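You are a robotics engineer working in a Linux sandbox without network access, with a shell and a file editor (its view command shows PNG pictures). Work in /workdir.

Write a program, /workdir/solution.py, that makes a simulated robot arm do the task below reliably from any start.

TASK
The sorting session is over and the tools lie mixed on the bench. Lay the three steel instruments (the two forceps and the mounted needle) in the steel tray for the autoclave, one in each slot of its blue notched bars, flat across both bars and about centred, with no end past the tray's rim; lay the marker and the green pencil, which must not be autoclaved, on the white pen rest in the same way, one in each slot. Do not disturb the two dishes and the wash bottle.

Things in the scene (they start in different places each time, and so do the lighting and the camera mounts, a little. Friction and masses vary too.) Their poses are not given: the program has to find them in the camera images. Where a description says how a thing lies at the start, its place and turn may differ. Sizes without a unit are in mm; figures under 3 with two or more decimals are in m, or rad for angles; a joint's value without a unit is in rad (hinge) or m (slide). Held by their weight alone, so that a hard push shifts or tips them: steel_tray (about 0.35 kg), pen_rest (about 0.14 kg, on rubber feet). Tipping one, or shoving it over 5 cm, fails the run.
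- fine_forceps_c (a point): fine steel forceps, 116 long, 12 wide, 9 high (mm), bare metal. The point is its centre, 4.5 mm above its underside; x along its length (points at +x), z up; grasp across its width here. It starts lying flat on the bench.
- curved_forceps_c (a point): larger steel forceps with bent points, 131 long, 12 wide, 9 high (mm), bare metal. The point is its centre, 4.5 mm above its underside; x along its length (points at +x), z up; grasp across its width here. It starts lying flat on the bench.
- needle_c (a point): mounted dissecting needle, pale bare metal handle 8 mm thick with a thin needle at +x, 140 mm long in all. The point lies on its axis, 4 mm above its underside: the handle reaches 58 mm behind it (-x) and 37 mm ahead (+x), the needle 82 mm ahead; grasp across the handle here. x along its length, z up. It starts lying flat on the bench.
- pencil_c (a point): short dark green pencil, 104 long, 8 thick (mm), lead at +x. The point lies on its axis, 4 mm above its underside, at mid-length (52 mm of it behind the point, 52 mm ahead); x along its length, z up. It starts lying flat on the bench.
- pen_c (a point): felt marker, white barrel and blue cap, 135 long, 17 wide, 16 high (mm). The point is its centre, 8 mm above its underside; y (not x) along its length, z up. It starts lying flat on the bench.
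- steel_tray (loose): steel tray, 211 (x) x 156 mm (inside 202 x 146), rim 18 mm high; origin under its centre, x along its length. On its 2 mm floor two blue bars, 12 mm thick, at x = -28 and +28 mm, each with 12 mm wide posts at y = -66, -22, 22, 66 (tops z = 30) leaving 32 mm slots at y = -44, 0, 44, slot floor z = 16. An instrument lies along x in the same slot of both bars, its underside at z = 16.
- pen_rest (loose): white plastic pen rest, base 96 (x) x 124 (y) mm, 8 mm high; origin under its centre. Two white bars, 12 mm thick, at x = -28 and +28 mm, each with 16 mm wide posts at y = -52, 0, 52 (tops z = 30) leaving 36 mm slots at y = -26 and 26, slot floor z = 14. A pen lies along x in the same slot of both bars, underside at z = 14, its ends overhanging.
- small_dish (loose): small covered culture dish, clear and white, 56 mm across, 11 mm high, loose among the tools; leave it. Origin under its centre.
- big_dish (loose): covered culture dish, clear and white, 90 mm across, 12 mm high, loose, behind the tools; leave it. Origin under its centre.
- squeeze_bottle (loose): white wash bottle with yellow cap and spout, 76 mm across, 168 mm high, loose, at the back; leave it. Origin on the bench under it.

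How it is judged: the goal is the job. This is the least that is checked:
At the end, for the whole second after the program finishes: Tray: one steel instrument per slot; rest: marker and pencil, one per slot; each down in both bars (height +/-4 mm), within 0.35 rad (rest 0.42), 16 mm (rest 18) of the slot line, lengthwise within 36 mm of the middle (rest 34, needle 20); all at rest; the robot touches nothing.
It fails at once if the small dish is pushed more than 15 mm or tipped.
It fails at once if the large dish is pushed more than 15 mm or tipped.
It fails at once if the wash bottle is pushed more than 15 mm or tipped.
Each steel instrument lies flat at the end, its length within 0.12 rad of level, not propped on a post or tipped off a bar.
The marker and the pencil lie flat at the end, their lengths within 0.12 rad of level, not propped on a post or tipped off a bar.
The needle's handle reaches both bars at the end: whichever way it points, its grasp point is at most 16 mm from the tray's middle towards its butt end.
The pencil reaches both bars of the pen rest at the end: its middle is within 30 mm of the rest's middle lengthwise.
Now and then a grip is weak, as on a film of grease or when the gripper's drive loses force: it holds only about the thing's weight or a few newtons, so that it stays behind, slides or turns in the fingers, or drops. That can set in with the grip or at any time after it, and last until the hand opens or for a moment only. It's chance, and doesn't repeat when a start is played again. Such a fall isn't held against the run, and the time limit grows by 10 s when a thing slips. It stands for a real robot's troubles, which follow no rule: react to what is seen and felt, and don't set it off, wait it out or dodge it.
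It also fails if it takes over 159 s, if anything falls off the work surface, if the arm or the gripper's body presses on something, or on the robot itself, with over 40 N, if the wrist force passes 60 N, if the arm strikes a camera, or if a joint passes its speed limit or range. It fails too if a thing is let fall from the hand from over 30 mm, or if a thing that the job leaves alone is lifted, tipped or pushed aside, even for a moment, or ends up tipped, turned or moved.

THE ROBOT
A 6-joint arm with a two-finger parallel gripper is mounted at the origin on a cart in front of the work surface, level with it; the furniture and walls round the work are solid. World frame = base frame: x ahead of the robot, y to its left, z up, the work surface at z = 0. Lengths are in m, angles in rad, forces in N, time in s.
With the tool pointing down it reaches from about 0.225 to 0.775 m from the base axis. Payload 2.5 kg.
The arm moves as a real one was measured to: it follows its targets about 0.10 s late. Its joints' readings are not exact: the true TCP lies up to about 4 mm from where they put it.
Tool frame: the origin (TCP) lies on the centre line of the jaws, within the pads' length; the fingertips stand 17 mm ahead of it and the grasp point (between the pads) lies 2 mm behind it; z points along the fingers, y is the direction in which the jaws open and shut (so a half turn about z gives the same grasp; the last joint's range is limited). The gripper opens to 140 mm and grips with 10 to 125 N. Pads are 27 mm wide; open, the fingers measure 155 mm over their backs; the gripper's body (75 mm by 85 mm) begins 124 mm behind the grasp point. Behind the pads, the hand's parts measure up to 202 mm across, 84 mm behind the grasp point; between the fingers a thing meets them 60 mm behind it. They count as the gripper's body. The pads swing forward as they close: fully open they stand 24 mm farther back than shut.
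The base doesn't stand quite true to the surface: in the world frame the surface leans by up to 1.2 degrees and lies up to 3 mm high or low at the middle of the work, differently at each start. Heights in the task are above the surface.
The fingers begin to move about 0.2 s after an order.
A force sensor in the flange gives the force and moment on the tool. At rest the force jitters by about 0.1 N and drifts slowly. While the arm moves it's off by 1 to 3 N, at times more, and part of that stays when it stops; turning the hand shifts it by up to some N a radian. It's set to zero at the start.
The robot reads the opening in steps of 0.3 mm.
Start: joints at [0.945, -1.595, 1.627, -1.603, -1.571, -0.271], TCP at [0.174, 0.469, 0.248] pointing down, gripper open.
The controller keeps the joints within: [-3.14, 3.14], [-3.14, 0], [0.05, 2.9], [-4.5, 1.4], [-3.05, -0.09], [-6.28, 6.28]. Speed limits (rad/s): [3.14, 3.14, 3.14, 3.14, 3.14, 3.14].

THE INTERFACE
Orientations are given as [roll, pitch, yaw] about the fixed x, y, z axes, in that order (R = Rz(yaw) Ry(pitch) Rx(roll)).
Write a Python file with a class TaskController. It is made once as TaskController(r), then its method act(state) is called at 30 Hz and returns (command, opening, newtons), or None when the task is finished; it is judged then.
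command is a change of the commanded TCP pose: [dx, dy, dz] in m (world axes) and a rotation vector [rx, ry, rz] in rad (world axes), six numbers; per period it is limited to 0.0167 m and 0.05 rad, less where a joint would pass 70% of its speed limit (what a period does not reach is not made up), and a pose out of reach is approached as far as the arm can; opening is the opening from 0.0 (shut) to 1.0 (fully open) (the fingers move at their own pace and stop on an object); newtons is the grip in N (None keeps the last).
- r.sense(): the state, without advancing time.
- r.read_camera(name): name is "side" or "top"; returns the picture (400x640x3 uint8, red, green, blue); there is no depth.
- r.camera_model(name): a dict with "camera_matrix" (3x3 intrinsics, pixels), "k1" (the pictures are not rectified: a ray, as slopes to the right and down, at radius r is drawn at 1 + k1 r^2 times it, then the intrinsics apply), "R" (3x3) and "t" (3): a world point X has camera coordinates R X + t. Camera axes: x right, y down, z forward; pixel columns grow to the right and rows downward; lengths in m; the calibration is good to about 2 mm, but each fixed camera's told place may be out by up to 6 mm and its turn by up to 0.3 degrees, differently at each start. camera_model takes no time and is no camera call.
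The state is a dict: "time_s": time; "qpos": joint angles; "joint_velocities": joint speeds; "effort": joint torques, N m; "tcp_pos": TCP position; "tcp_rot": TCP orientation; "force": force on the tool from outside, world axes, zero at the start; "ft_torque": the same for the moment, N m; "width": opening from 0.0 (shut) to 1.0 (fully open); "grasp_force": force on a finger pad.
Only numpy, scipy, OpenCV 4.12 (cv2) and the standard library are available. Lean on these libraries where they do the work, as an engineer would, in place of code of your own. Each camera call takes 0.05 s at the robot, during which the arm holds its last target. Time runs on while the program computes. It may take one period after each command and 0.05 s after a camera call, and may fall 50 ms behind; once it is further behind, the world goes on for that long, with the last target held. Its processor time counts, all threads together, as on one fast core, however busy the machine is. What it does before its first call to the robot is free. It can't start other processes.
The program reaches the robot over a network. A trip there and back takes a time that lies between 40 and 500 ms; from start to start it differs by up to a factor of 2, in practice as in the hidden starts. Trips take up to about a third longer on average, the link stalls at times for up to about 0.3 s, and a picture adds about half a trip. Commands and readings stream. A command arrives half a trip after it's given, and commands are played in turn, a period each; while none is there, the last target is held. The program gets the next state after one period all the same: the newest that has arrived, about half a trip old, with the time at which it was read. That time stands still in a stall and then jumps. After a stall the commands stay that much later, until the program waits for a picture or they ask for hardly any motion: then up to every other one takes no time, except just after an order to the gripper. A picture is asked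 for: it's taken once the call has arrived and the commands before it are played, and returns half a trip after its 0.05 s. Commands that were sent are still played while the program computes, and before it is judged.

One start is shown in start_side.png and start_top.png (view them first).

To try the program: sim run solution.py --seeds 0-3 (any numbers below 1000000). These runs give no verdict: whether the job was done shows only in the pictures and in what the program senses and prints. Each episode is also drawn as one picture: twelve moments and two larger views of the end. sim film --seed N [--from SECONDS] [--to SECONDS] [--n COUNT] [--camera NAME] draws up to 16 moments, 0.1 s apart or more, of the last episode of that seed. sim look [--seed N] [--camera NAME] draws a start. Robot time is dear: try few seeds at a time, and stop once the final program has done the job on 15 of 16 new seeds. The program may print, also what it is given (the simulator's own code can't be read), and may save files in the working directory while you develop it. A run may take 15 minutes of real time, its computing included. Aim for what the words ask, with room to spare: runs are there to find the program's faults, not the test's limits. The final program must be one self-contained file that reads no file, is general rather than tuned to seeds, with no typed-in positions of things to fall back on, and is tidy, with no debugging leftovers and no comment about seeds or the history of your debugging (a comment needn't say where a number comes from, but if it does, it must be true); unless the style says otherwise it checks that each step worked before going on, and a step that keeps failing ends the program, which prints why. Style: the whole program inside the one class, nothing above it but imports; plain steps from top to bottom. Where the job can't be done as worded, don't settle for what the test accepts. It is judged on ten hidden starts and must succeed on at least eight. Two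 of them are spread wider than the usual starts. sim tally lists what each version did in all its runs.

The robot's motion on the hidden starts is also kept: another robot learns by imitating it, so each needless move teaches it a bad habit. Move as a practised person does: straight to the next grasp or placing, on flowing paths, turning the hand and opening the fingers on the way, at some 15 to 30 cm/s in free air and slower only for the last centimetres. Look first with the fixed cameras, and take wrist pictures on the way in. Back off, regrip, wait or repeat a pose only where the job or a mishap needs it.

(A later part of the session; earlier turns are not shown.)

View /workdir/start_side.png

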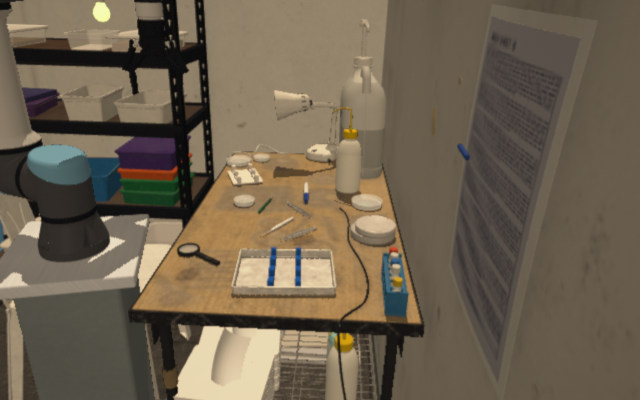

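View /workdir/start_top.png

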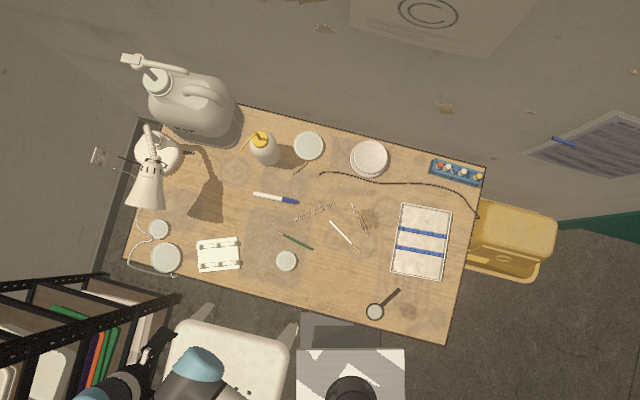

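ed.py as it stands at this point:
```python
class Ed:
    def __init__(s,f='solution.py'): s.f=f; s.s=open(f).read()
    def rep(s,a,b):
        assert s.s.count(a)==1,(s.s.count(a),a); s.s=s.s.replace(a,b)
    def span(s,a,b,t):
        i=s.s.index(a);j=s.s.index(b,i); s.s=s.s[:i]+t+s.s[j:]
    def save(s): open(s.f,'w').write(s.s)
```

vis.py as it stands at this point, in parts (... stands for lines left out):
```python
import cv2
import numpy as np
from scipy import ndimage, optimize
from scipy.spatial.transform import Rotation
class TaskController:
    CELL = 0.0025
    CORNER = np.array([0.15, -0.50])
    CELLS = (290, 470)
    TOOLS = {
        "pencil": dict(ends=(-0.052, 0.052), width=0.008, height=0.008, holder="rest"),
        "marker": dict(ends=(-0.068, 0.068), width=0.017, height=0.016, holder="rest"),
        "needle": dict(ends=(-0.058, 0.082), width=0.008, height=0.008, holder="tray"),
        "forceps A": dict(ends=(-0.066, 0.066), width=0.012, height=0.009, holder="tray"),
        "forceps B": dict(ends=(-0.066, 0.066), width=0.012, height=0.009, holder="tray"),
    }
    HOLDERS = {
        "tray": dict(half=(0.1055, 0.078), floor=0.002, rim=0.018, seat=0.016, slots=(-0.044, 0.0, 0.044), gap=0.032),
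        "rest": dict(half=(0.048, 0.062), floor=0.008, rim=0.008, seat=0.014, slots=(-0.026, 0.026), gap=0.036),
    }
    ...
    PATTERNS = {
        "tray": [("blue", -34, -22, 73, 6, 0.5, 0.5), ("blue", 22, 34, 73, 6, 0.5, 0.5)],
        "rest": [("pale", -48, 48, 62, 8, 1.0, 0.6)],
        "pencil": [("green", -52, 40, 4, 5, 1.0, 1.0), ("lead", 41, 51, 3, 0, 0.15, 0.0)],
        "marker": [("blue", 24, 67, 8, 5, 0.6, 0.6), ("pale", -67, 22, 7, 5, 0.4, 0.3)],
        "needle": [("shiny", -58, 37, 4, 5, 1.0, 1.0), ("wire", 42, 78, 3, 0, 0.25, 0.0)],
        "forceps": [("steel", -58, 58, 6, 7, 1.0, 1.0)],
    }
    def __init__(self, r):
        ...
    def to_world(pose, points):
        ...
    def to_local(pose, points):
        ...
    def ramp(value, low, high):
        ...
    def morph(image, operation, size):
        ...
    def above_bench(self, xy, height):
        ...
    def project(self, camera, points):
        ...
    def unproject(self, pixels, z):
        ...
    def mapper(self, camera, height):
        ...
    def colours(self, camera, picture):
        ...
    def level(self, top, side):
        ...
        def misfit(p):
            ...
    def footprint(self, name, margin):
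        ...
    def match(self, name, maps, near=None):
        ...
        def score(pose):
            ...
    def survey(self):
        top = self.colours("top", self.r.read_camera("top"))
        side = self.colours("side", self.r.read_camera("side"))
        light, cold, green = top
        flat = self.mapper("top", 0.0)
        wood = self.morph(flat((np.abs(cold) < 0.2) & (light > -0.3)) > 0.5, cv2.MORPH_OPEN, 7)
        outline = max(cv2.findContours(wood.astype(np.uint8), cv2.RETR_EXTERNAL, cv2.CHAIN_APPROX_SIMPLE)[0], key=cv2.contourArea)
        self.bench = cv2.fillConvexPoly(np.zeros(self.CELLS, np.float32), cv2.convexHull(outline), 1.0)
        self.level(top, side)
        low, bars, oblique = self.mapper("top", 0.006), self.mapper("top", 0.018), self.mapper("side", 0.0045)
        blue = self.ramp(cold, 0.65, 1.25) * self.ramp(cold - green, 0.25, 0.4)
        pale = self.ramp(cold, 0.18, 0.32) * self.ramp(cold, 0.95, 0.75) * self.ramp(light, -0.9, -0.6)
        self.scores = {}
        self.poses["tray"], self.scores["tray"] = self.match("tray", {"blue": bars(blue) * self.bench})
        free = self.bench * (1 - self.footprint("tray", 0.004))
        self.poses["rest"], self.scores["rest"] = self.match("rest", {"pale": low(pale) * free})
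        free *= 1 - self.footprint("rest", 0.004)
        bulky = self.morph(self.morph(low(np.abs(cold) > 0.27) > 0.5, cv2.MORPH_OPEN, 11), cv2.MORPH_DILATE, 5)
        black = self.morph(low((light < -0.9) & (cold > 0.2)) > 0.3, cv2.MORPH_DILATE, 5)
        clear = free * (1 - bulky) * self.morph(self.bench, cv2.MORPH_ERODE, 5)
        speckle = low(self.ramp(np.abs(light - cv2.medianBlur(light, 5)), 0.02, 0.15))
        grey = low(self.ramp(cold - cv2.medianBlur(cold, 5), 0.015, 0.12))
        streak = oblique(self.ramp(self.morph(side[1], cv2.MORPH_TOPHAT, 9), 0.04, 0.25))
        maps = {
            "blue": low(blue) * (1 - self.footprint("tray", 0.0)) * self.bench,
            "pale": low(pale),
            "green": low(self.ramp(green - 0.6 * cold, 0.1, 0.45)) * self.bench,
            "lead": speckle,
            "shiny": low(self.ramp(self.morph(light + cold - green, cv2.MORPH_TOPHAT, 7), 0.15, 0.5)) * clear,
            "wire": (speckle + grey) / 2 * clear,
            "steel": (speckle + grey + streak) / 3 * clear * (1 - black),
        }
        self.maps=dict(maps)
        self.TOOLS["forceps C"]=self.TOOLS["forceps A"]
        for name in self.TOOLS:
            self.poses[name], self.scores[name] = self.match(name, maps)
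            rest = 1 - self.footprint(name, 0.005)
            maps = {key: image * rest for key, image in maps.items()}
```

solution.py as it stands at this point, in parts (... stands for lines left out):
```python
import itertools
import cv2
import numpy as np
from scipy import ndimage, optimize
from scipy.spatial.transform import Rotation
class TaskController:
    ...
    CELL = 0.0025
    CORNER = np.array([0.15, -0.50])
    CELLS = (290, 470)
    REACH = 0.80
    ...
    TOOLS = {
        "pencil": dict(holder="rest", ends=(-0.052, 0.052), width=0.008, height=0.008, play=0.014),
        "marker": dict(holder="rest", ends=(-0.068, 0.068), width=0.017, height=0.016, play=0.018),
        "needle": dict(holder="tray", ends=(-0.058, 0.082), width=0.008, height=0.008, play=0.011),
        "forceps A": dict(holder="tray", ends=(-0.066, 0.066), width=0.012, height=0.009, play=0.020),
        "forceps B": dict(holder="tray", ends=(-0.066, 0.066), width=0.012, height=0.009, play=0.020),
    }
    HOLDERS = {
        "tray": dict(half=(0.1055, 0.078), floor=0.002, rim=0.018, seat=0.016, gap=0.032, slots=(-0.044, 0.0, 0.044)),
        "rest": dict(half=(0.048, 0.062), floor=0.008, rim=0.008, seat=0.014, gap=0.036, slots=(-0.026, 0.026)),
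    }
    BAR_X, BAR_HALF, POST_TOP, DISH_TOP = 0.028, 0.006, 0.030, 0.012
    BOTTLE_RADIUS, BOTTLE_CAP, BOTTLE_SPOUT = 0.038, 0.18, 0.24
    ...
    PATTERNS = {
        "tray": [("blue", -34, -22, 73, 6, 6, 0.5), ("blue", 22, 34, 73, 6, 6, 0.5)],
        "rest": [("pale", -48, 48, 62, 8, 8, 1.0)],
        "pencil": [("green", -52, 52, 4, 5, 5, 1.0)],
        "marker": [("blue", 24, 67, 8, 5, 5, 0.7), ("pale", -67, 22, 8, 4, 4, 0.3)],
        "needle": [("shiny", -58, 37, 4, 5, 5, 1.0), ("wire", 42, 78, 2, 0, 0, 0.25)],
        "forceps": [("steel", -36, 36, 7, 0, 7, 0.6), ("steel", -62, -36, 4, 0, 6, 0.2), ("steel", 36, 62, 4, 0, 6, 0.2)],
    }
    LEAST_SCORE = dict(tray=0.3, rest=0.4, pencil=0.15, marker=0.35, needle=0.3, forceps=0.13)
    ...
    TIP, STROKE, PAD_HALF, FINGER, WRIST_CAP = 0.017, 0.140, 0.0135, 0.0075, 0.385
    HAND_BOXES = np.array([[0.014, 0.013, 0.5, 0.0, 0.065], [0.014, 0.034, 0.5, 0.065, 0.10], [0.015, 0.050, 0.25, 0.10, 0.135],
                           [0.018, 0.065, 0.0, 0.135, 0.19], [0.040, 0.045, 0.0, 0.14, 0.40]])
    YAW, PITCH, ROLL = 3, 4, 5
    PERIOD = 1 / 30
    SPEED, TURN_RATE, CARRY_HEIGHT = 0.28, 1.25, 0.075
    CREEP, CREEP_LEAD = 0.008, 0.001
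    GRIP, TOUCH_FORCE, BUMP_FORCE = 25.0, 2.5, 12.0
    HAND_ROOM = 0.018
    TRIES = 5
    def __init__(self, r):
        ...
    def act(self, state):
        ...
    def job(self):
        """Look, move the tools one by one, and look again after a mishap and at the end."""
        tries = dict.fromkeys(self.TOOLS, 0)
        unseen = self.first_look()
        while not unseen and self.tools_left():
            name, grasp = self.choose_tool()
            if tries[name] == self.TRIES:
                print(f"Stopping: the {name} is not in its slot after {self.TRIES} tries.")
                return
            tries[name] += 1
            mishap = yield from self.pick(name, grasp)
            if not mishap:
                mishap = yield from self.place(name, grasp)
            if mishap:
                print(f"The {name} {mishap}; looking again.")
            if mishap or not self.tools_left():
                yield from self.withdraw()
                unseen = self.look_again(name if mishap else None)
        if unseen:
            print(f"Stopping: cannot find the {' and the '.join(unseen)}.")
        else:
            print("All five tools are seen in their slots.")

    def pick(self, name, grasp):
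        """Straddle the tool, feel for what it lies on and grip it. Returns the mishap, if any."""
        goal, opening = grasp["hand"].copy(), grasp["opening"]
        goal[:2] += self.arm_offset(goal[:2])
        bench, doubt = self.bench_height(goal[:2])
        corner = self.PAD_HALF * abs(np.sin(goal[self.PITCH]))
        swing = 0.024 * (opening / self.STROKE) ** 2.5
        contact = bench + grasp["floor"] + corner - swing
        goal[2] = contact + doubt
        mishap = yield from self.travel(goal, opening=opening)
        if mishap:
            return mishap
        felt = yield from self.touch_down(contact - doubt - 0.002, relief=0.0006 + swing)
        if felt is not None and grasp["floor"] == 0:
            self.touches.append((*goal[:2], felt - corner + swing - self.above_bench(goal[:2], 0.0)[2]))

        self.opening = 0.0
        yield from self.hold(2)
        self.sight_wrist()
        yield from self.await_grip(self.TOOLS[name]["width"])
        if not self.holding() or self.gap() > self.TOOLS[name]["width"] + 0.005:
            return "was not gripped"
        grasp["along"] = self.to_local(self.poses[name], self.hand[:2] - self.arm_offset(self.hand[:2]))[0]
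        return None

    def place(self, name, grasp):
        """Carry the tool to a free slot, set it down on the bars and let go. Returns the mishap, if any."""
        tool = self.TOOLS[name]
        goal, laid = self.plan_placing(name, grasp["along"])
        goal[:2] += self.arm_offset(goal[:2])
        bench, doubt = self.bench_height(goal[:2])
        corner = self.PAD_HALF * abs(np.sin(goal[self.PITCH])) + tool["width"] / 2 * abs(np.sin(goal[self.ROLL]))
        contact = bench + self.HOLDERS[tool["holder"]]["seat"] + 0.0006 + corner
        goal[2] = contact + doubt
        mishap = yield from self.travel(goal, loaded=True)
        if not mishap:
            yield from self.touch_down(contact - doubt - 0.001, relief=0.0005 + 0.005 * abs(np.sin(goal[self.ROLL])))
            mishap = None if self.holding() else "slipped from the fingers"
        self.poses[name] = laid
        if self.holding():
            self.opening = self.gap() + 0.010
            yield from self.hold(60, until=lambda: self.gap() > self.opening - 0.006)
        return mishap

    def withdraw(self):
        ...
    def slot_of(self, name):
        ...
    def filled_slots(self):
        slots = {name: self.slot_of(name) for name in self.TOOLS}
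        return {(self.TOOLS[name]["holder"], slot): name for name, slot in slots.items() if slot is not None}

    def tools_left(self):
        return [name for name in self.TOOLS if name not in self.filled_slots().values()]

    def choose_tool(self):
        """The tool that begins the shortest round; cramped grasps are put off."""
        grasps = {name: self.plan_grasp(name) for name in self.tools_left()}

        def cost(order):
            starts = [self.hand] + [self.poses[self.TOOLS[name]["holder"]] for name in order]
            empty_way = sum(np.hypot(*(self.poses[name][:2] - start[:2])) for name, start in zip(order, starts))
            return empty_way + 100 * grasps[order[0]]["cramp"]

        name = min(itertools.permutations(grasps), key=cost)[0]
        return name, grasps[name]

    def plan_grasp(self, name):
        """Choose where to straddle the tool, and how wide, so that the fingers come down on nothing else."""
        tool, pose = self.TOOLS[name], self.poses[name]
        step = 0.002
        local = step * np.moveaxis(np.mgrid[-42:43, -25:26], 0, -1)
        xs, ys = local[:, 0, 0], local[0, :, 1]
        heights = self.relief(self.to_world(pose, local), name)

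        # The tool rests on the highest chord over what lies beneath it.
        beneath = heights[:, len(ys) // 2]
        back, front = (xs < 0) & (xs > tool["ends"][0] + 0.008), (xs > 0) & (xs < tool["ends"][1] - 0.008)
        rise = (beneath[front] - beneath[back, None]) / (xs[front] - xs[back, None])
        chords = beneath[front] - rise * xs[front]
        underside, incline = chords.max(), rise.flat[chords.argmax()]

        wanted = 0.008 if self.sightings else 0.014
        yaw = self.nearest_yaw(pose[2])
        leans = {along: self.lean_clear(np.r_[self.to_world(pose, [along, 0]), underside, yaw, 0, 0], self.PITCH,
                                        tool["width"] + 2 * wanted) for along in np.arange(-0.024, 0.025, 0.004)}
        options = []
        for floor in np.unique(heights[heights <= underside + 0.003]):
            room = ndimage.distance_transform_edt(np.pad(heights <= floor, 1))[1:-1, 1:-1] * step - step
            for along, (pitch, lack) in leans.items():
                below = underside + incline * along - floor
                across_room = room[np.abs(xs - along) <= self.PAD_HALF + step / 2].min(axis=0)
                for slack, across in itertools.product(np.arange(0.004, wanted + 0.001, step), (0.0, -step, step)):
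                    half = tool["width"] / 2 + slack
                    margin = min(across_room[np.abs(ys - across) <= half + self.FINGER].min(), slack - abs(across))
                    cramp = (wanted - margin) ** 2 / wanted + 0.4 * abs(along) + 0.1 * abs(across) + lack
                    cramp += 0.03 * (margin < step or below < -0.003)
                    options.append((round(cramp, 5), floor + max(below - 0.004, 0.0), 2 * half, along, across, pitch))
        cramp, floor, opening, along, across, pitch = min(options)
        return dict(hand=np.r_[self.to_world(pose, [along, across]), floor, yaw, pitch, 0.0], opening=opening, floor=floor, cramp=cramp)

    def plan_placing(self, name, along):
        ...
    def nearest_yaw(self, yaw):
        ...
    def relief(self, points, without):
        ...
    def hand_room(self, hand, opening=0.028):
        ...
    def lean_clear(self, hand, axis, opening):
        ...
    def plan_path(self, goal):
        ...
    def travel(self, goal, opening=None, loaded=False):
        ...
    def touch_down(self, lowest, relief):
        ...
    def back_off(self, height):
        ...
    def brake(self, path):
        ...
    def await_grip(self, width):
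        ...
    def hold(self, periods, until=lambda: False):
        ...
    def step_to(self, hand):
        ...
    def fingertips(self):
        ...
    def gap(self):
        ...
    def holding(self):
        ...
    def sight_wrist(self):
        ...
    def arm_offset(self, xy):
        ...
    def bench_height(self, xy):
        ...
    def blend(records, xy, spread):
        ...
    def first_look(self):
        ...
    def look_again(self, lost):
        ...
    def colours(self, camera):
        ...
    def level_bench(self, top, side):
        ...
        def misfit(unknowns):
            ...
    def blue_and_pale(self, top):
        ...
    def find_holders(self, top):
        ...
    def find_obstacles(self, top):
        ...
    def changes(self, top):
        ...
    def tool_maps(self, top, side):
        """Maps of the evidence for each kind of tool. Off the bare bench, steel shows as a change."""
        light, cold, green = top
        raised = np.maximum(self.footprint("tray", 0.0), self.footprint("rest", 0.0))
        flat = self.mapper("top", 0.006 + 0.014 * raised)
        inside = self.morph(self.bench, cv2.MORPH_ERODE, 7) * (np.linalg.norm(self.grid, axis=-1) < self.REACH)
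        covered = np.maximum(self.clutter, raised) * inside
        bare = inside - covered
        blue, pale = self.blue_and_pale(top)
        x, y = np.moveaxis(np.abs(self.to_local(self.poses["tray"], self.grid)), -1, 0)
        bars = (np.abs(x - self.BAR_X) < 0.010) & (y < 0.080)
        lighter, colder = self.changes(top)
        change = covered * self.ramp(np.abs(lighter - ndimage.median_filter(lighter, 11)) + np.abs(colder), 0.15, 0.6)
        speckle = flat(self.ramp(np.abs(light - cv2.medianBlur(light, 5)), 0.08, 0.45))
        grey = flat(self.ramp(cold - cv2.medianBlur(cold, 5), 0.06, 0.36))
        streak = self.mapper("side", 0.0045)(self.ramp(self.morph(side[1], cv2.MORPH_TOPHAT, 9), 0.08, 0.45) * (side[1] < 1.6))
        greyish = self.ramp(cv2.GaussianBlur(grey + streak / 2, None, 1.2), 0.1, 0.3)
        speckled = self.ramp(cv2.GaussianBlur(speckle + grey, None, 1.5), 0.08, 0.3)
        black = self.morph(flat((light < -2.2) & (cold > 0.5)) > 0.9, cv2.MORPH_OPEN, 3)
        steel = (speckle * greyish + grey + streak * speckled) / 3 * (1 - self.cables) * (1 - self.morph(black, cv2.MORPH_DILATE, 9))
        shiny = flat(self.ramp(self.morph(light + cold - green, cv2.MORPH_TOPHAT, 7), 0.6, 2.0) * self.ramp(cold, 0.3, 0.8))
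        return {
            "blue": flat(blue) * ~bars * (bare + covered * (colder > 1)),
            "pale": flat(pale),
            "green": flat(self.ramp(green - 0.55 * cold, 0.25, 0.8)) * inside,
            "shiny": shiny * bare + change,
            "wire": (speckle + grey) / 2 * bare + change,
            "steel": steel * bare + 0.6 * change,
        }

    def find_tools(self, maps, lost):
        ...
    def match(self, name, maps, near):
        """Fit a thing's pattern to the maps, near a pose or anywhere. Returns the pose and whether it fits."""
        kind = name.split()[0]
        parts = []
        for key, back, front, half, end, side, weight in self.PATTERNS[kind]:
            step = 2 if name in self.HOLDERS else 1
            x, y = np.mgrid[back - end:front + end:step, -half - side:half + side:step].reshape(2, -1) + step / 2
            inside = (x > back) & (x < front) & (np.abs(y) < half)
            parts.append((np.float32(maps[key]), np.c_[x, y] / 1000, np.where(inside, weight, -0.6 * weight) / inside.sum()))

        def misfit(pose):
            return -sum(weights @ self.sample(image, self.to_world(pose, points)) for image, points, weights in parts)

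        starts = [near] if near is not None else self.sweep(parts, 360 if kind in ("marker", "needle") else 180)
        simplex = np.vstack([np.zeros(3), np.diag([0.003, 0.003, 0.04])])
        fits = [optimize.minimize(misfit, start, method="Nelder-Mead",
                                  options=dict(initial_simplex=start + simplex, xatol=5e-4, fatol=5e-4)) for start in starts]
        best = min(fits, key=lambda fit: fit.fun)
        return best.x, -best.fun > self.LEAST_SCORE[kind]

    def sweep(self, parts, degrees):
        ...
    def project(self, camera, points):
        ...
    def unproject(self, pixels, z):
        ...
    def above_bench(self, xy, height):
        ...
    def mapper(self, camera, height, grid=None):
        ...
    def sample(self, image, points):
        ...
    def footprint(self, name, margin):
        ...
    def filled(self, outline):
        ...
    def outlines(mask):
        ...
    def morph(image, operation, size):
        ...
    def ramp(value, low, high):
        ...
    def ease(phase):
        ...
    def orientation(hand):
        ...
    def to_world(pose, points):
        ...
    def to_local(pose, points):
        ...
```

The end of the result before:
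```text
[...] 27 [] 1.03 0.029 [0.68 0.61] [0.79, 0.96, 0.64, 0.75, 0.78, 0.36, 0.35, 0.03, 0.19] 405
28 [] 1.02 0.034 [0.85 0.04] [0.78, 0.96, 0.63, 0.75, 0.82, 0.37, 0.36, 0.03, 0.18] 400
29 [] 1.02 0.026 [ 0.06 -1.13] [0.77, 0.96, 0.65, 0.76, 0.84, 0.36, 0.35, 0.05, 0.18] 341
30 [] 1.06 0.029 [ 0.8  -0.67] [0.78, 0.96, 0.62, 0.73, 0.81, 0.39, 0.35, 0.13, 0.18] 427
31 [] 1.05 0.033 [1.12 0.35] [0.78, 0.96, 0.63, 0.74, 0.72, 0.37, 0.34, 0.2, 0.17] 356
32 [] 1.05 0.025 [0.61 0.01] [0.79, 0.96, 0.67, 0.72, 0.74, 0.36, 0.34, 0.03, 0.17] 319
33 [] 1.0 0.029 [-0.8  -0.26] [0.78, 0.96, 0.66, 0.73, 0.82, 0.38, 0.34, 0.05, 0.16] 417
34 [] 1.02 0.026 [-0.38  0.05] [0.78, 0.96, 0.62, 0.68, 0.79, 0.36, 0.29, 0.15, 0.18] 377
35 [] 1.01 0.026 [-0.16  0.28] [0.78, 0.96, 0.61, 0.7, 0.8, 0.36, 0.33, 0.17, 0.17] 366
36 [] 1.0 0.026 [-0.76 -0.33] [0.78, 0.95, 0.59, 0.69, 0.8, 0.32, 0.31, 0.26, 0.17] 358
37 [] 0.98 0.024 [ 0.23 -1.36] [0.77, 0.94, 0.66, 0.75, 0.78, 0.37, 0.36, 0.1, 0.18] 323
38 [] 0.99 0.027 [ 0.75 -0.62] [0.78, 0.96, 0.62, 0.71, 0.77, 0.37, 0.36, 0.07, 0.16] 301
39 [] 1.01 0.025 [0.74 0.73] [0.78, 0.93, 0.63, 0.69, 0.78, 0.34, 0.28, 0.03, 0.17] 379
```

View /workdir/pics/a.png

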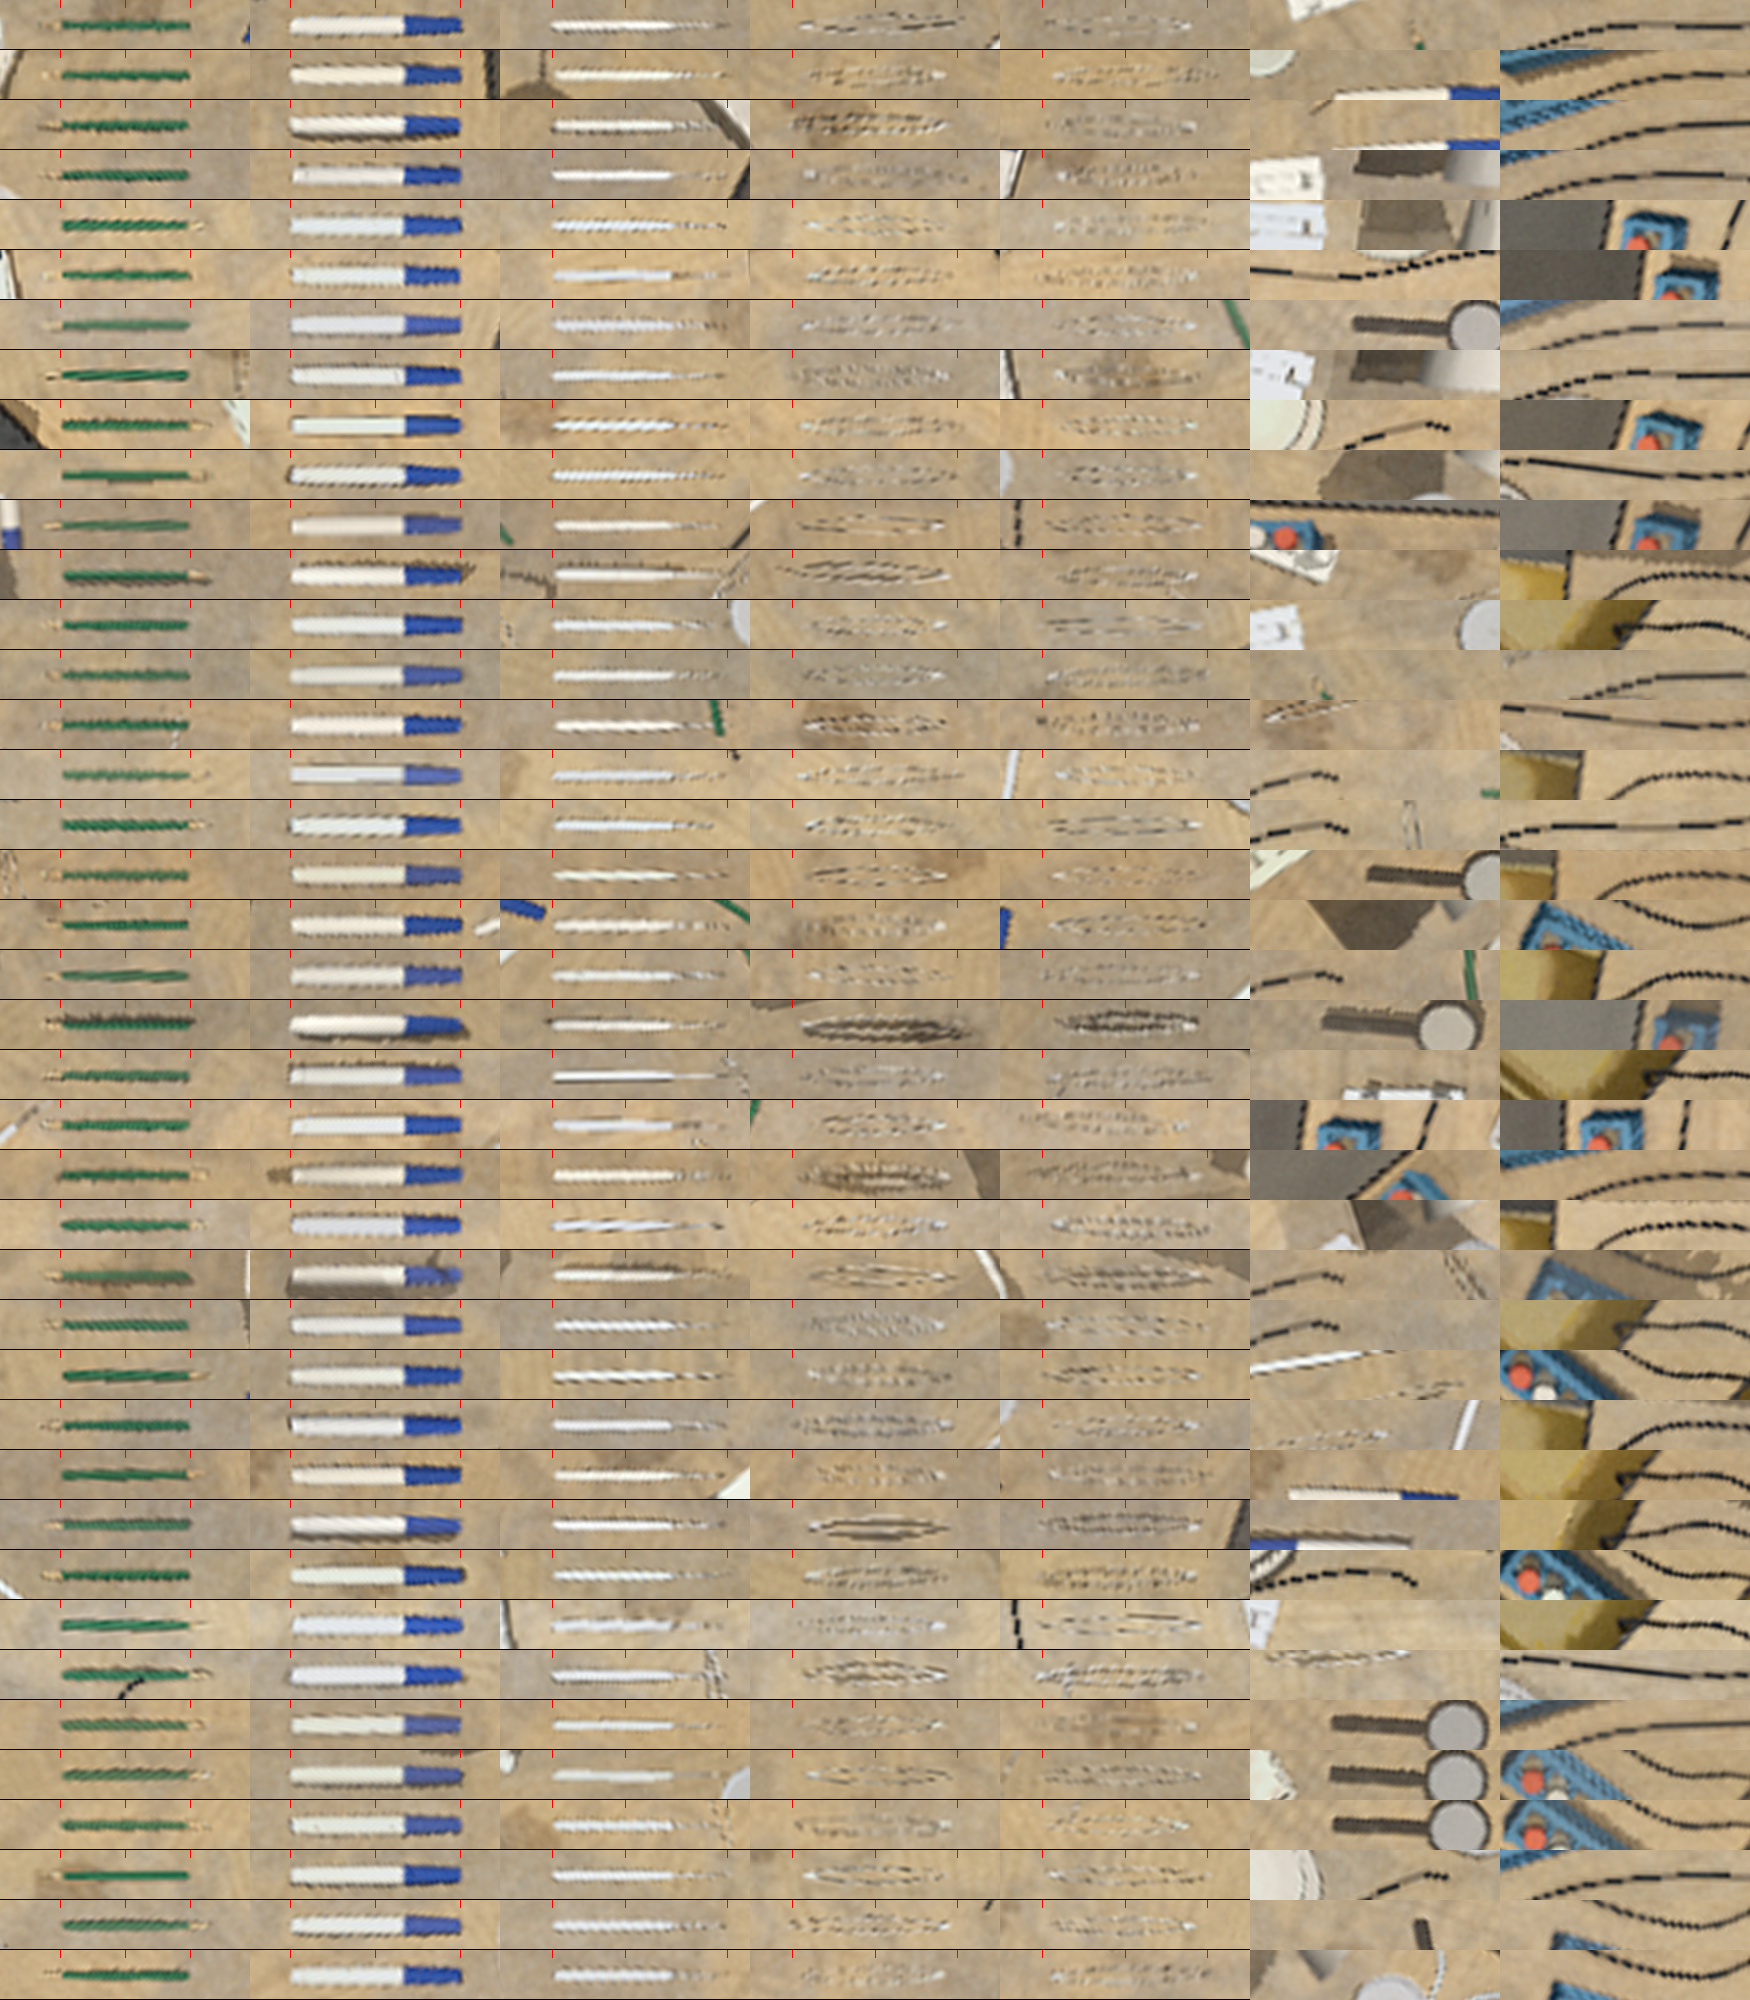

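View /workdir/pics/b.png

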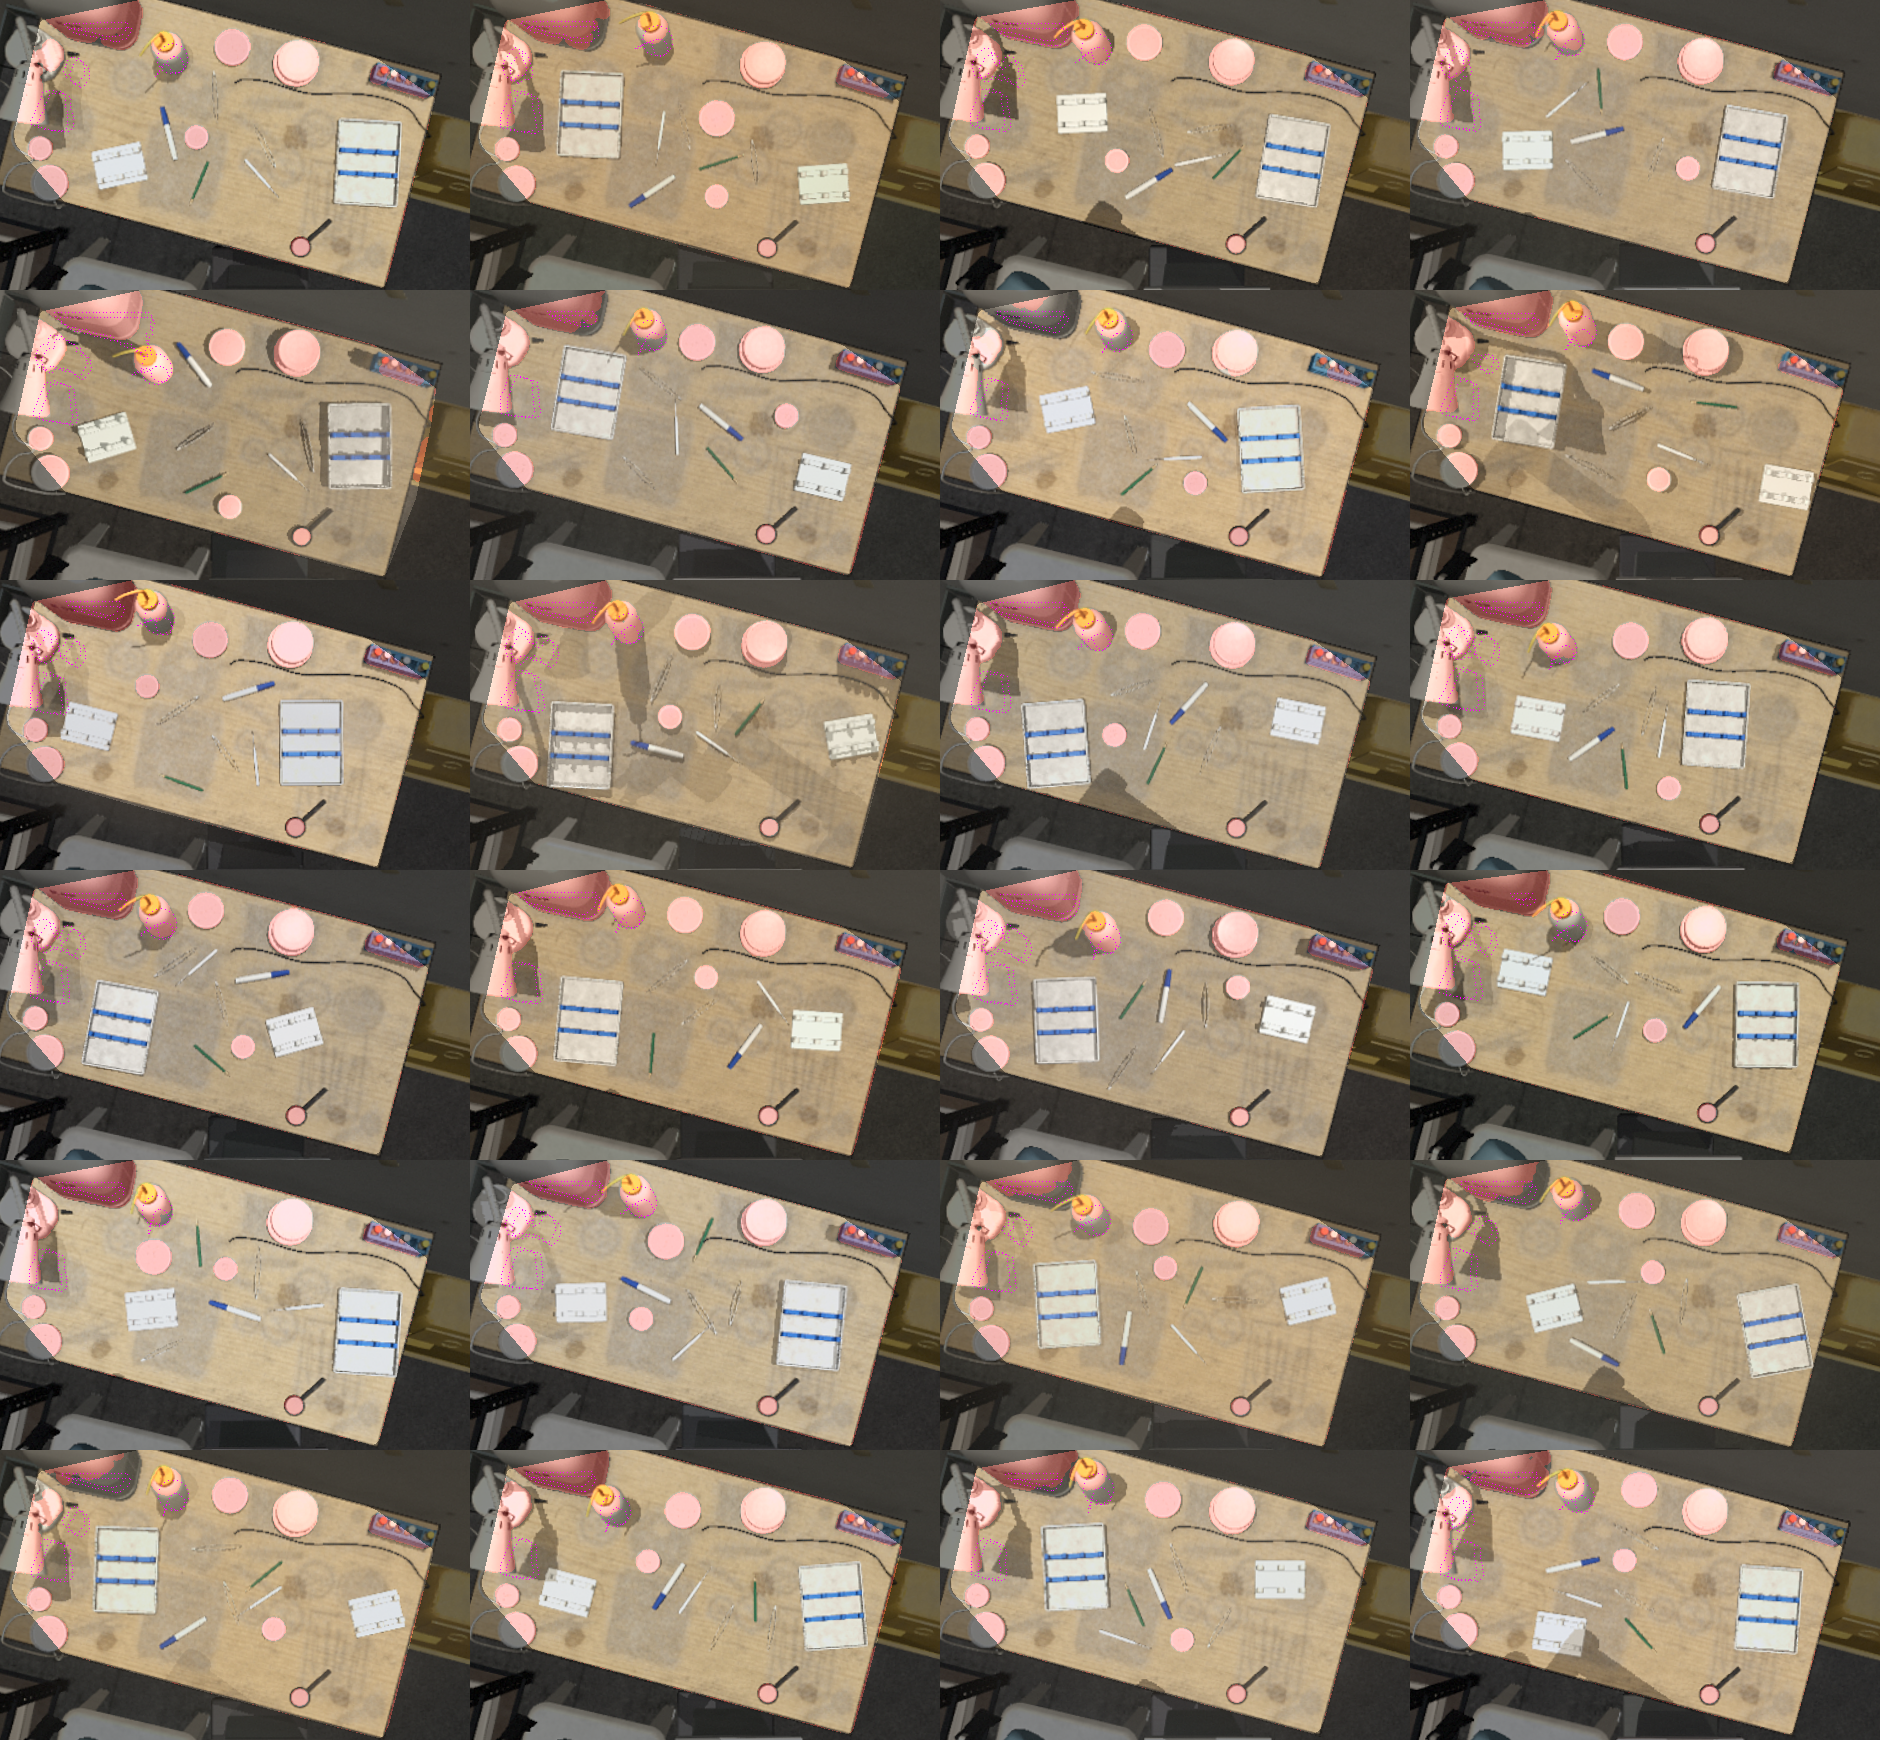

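```bash
cd /workdir; python3 - <<'E'
from ed import *
e=Ed()
e.span('        greyish = self','        shiny =','''        greyish = self.ramp(cv2.GaussianBlur(grey + streak / 2, None, 1.2), 0.06, 0.2)
        speckled = self.ramp(cv2.GaussianBlur(speckle + grey, None, 1.5), 0.06, 0.2)
        black = (flat((light < -1.5) & (cold > 0.5)) > 0.3) & (oblique(side[0]) < -1.8)
        steel = (speckle * greyish + grey + streak * speckled) / 3 * (1 - self.cables)
        steel *= self.ramp(cv2.GaussianBlur(np.float32(black), None, 2.5), 0.25, 0.1)
''')
e.rep('streak = self.mapper("side", 0.0045)(','streak = oblique(')
e.rep('flat = self.mapper("top", 0.006 + 0.014 * raised)','flat, oblique = self.mapper("top", 0.006 + 0.014 * raised), self.mapper("side", 0.0045)')
e.rep('0.08, 0.45))\n','0.08, 0.36))\n');e.rep('0.06, 0.36))','0.06, 0.3))')
e.rep('''            tries[name] += 1
''','''            tries[name] += 1
            tangled = self.tangled(name)
''')
e.rep('if mishap or not self.tools_left():','if mishap or tangled or not self.tools_left():')
e.rep('''    def choose_tool(self):''','''    def tangled(self, name):
        """Whether the tool crosses another, which may then shift as it is lifted."""
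        own = self.footprint(name, -0.003)
        return any((own * self.footprint(other, -0.003)).any() for other in self.TOOLS if other != name)

    def choose_tool(self):''')
e.rep('''        goal[2] = contact + doubt
        mishap = yield from self.travel(goal, opening''','''        goal[2] = contact + doubt + (0.008 if grasp["propped"] else 0.0)
        mishap = yield from self.travel(goal, opening''')
e.rep('grasp["floor"] == 0:','not grasp["propped"]:')
e.rep('''        return dict(hand=np.r_[self.to_world(pose, [along, across]), floor, yaw, pitch, 0.0], opening=opening, floor=floor, cramp=cramp)''','''        hand = np.r_[self.to_world(pose, [along, across]), floor, yaw, pitch, 0.0]
        return dict(hand=hand, opening=opening, floor=floor, propped=underside > 0, cramp=cramp)''')
e.save()
E
OMP_NUM_THREADS=1 python3 tv.py 'range(40)' | grep -v '^ ' | awk '{print $1,$2,$(NF-4),$(NF-3),$(NF-2)}' | paste - - - -
cat > wrap.txt <<'E'


import pickle as _pk
_Base = TaskController
class _R:
    def __init__(s, r, o): s.r=r; s.o=o
    def sense(s): return s.r.sense()
    def camera_model(s,n): return s.r.camera_model(n)
    def read_camera(s,n):
        im=s.r.read_camera(n); s.o.D['pics'].append((n,s.o.state['time_s'],s.o.hand.copy(),im)); return im
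class TaskController(_Base):
    def __init__(s, r):
        np.set_printoptions(precision=1,suppress=True,linewidth=200)
        s.D=dict(pics=[],log=[],looks=[],top_m=r.camera_model('top'),side_m=r.camera_model('side'),state=r.sense())
        s.key=int(abs(s.D['top_m']['t'][0])*1e9)%1000000; print('key',s.key)
        super().__init__(_R(r,s))
    def dump(s):
        s.D.update(touches=s.touches,sightings=s.sightings); _pk.dump(s.D,open('/workdir/data/r%d.pkl'%s.key,'wb'))
    def act(s, st):
        c=super().act(st); s.D['log'].append((st,s.hand.copy(),s.opening))
        if c is None: s.dump()
        return c
    def pick(s,n,g):
        k=len(s.sightings); s.msg=''
        m=yield from super().pick(n,g)
        print(f"{s.state['time_s']:.1f} pick {n} {g['hand'][:2]*1e3} p{np.degrees(g['hand'][4]):.0f} op{g['opening']*1e3:.0f} fl{g['floor']*1e3:.0f} {s.msg} gap {s.gap()*1e3:.1f} F{s.state['grasp_force']:.0f} al{g.get('along',0)*1e3:.0f} sight",[np.array(x[2:])*1e3 for x in s.sightings[k:]])
        return m
    def place(s,n,g):
        s.msg=''
        m=yield from super().place(n,g)
        print(f"{s.state['time_s']:.1f}   place {s.msg} roll{np.degrees(s.hand[5]):.0f} err",(s.fingertips()-s.hand[:3])*1e3)
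        return m
    def touch_down(s,lowest,relief):
        z=s.hand[2];t=s.state['time_s'];k=len(s.D['log'])
        f=yield from super().touch_down(lowest,relief)
        s.msg=f"creep {'none' if f is None else round((z-f)*1e3,1)}/{(z-lowest)*1e3:.1f} {s.state['time_s']-t:.1f}s"
        return f
    def look_again(s,lost):
        b=dict(s.poses); u=super().look_again(lost); s.D['looks'].append((len(s.D['pics'])-2,lost,b,dict(s.poses)))
        for n,t in s.TOOLS.items():
            f=s.poses[t['holder']]
            print('    ',n,s.scores[n],'at',s.to_local(f,s.poses[n][:2])*1e3,'meant',s.to_local(f,b[n][:2])*1e3,round((np.degrees(s.poses[n][2]-f[2])+90)%180-90,1),s.slot_of(n))
        print('     holders moved',[(s.poses[h]-s.first_poses[h])*[1e3,1e3,57] for h in s.HOLDERS])
        return u
E
cat > run.sh <<'E'
#!/bin/bash
cd /workdir
sed "s/^        return best.x, -best.fun/        self.__dict__.setdefault('scores',{})[name]=round(float(-best.fun),2)\n&/" solution.py | cat - wrap.txt $2 > dev.py
sim run dev.py --seeds $1 > log1
python3 - <<'P'
import re,os
t=open('log1').read()
for b in re.split(r'\n(?=seed \d+:)',t):
    m=re.match(r'seed (\d+)',b);k=re.search(r'key (\d+)',b)
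    if m and k and os.path.exists(f'data/r{k[1]}.pkl'): os.rename(f'data/r{k[1]}.pkl',f'data/run{m[1]}.pkl')
P
sed 's/(forces smoothed.*limit)//' log1
E
chmod +x run.sh; ./run.sh 0-1
```

```text
0 [] 0.36, 0.28, 0.08,	1 [] 0.39, 0.36, 0.12,	2 [] 0.43, 0.27, 0.14,	3 [] 0.36, 0.34, 0.16,
4 [] 0.33, 0.26, 0.11,	5 [] 0.38, 0.2, 0.17,	6 [] 0.37, 0.33, 0.06,	7 [] 0.39, 0.36, 0.16,
8 [] 0.37, 0.33, 0.13,	9 [] 0.33, 0.31, 0.09,	10 [] 0.36, 0.32, 0.14,	11 [] 0.38, 0.36, 0.07,
12 [] 0.36, 0.33, 0.07,	13 [] 0.35, 0.35, 0.06,	14 [] 0.4, 0.35, 0.09,	15 [] 0.38, 0.36, 0.12,
16 [] 0.38, 0.34, 0.12,	17 [] 0.35, 0.31, 0.12,	18 [] 0.42, 0.35, 0.07,	19 [] 0.32, 0.32, 0.13,
20 [] 0.39, 0.37, 0.17,	21 [] 0.35, 0.35, 0.07,	22 [] 0.34, 0.22, 0.18,	23 [] 0.41, 0.39, 0.09,
24 [] 0.4, 0.39, 0.11,	25 [] 0.36, 0.36, 0.13,	26 [] 0.39, 0.31, 0.12,	27 [] 0.36, 0.33, 0.07,
28 [] 0.38, 0.36, 0.05,	29 [] 0.36, 0.35, 0.12,	30 [] 0.39, 0.35, 0.18,	31 [] 0.38, 0.36, 0.22,
32 [] 0.36, 0.33, 0.07,	33 [] 0.38, 0.34, 0.09,	34 [] 0.36, 0.31, 0.13,	35 [] 0.35, 0.31, 0.11,
36 [] 0.33, 0.31, 0.04,	37 [] 0.37, 0.34, 0.11,	38 [] 0.37, 0.35, 0.07,	39 [] 0.36, 0.29, 0.05,
seed 0: ran (38.99 s, 1.52 s of it while the program computed)
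  peaks : {'wrist_N': 16.85, 'joint_speed': 0.48}
  printed:
    key 265816
    5.1 pick forceps B [386.2 231.4] p0 op40 fl0 creep 4.2/18.0 1.1s gap 10.1 F27 al-3 sight [array([-5.6,  2.3])]
    8.4   place creep 3.3/9.1 0.9s roll-18 err [0. 0. 0.]
    11.8 pick forceps A [464.6 132.8] p0 op28 fl0 creep 2.3/6.8 0.8s gap 10.1 F27 al-1 sight [array([-3.3,  0.9])]
    14.8   place creep 2.0/8.3 0.7s roll0 err [-0.  0. -0.]
    17.5 pick needle [586.5 243. ] p0 op24 fl0 creep 2.0/7.7 0.7s gap 5.7 F26 al0 sight [array([-3.4,  2.6])]
    20.0   place creep 1.5/5.8 0.6s roll0 err [0. 0. 0.]
    23.4 pick marker [535.1  76.6] p0 op33 fl0 creep 2.1/6.2 0.9s gap 13.6 F25 al0 sight [array([-2.1,  0.5])]
    27.6   place creep 4.4/10.0 1.6s roll0 err [-0. -0.  0.]
    31.6 pick pencil [509.8 -62.7] p0 op24 fl0 creep 3.0/7.2 1.3s gap 6.0 F26 al1 sight [array([-1.9, -1.4])]
    35.3   place creep 2.0/6.2 1.0s roll0 err [ 0. -0.  0.]
         pencil 0.5 at [-2.1 24.6] meant [-0. 26.] -0.2 0.026
         marker 0.66 at [ -3.3 -29.1] meant [ -0.3 -26. ] 0.2 -0.026
         needle 0.68 at [-1.1 49.4] meant [-0.  44.3] -0.1 0.044
         forceps A 0.2 at [-2.4  5.5] meant [0.  0.3] 1.6 0.0
         forceps B 0.2 at [  2.3 -45.2] meant [  0.1 -43.7] 10.6 -0.044
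         holders moved [array([ 0.1,  0.3, -0.1]), array([ 0.1, -0. ,  0.2])]
    All five tools are seen in their slots.
seed 1: ran (46.59 s, 2.07 s of it while the program computed)
  peaks : {'wrist_N': 20.86, 'joint_speed': 0.5}
  printed:
    key 271685
    5.6 pick marker [379.  217.5] p0 op45 fl0 creep 5.4/18.0 1.4s gap 13.9 F25 al2 sight [array([ 1.1, -2.2])]
    6.3   place  roll0 err [ -2.3 -18.2  -1.4]
    The marker slipped from the fingers; looking again.
         pencil 0.61 at [  79.8 -394.1] meant [  79.9 -394.1] 81.4 None
         marker 0.73 at [ -17.3 -127.9] meant [ 0. 26.] -9.2 None
         needle 0.85 at [267.3 465.1] meant [267.4 465.1] 13.8 None
         forceps A 0.4 at [102.9 319.1] meant [102.9 319.1] 36.6 None
         forceps B 0.36 at [  7.1 322. ] meant [  6.9 321.8] 36.9 None
         holders moved [array([0., 0., 0.]), array([-0., -0., -0.])]
    11.6 pick forceps B [409.4 102.5] p0 op28 fl0 creep 2.6/6.8 0.8s gap 10.1 F27 al1 sight [array([ 2.7, -5.2])]
    15.5   place creep 4.9/10.8 1.3s roll0 err [ 0. -0. -0.]
    19.1 pick forceps A [504.2 116.9] p0 op28 fl0 creep 2.1/6.3 0.8s gap 10.1 F27 al-1 sight [array([ 4.6, -4.6])]
    23.0   place creep 4.8/9.9 1.3s roll0 err [ 0. -0.  0.]
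    26.3 pick pencil [462.  -47.3] p0 op24 fl0 creep 3.0/7.6 0.9s gap 6.0 F26 al1 sight [array([ 3.9, -7.8])]
    29.8   place creep 1.1/6.5 0.6s roll0 err [-0.  0. -0.]
    32.4 pick marker [378.5 223.5] p0 op33 fl0 creep 1.1/4.5 0.5s gap 13.9 F26 al-0 sight [array([ 1.4, -2.2])]
    34.8   place creep 1.2/5.5 0.6s roll0 err [-0.  0.  0.]
    38.1 pick needle [639.7 290. ] p6 op24 fl0 creep 3.2/8.8 1.0s gap 5.7 F26 al1 sight [array([ 4.2, -1.4])]
    43.1   place creep none/5.9 1.8s roll0 err [ 0. -0.  0.]
         pencil 0.51 at [ 0.  27.9] meant [-0.1 26.1] -1.2 0.026
         marker 0.71 at [  0.1 -22.5] meant [ -0.3 -25.9] -1.2 -0.026
         needle 0.66 at [-7.5 52.3] meant [ 0.  44.1] -0.5 0.044
         forceps A 0.24 at [-9.8  9.4] meant [0.  0.1] -2.0 0.0
         forceps B 0.23 at [ -0. -42.] meant [  0.  -43.9] -1.4 -0.044
         holders moved [array([ 0. , -0.1,  0. ]), array([ 0.2, -0.1,  0.3])]
    All five tools are seen in their slots.
seed 0 drawn, picture: /workdir/pics/film_43_0.png
seed 1 drawn, picture: /workdir/pics/film_43_1.png
2 run
```

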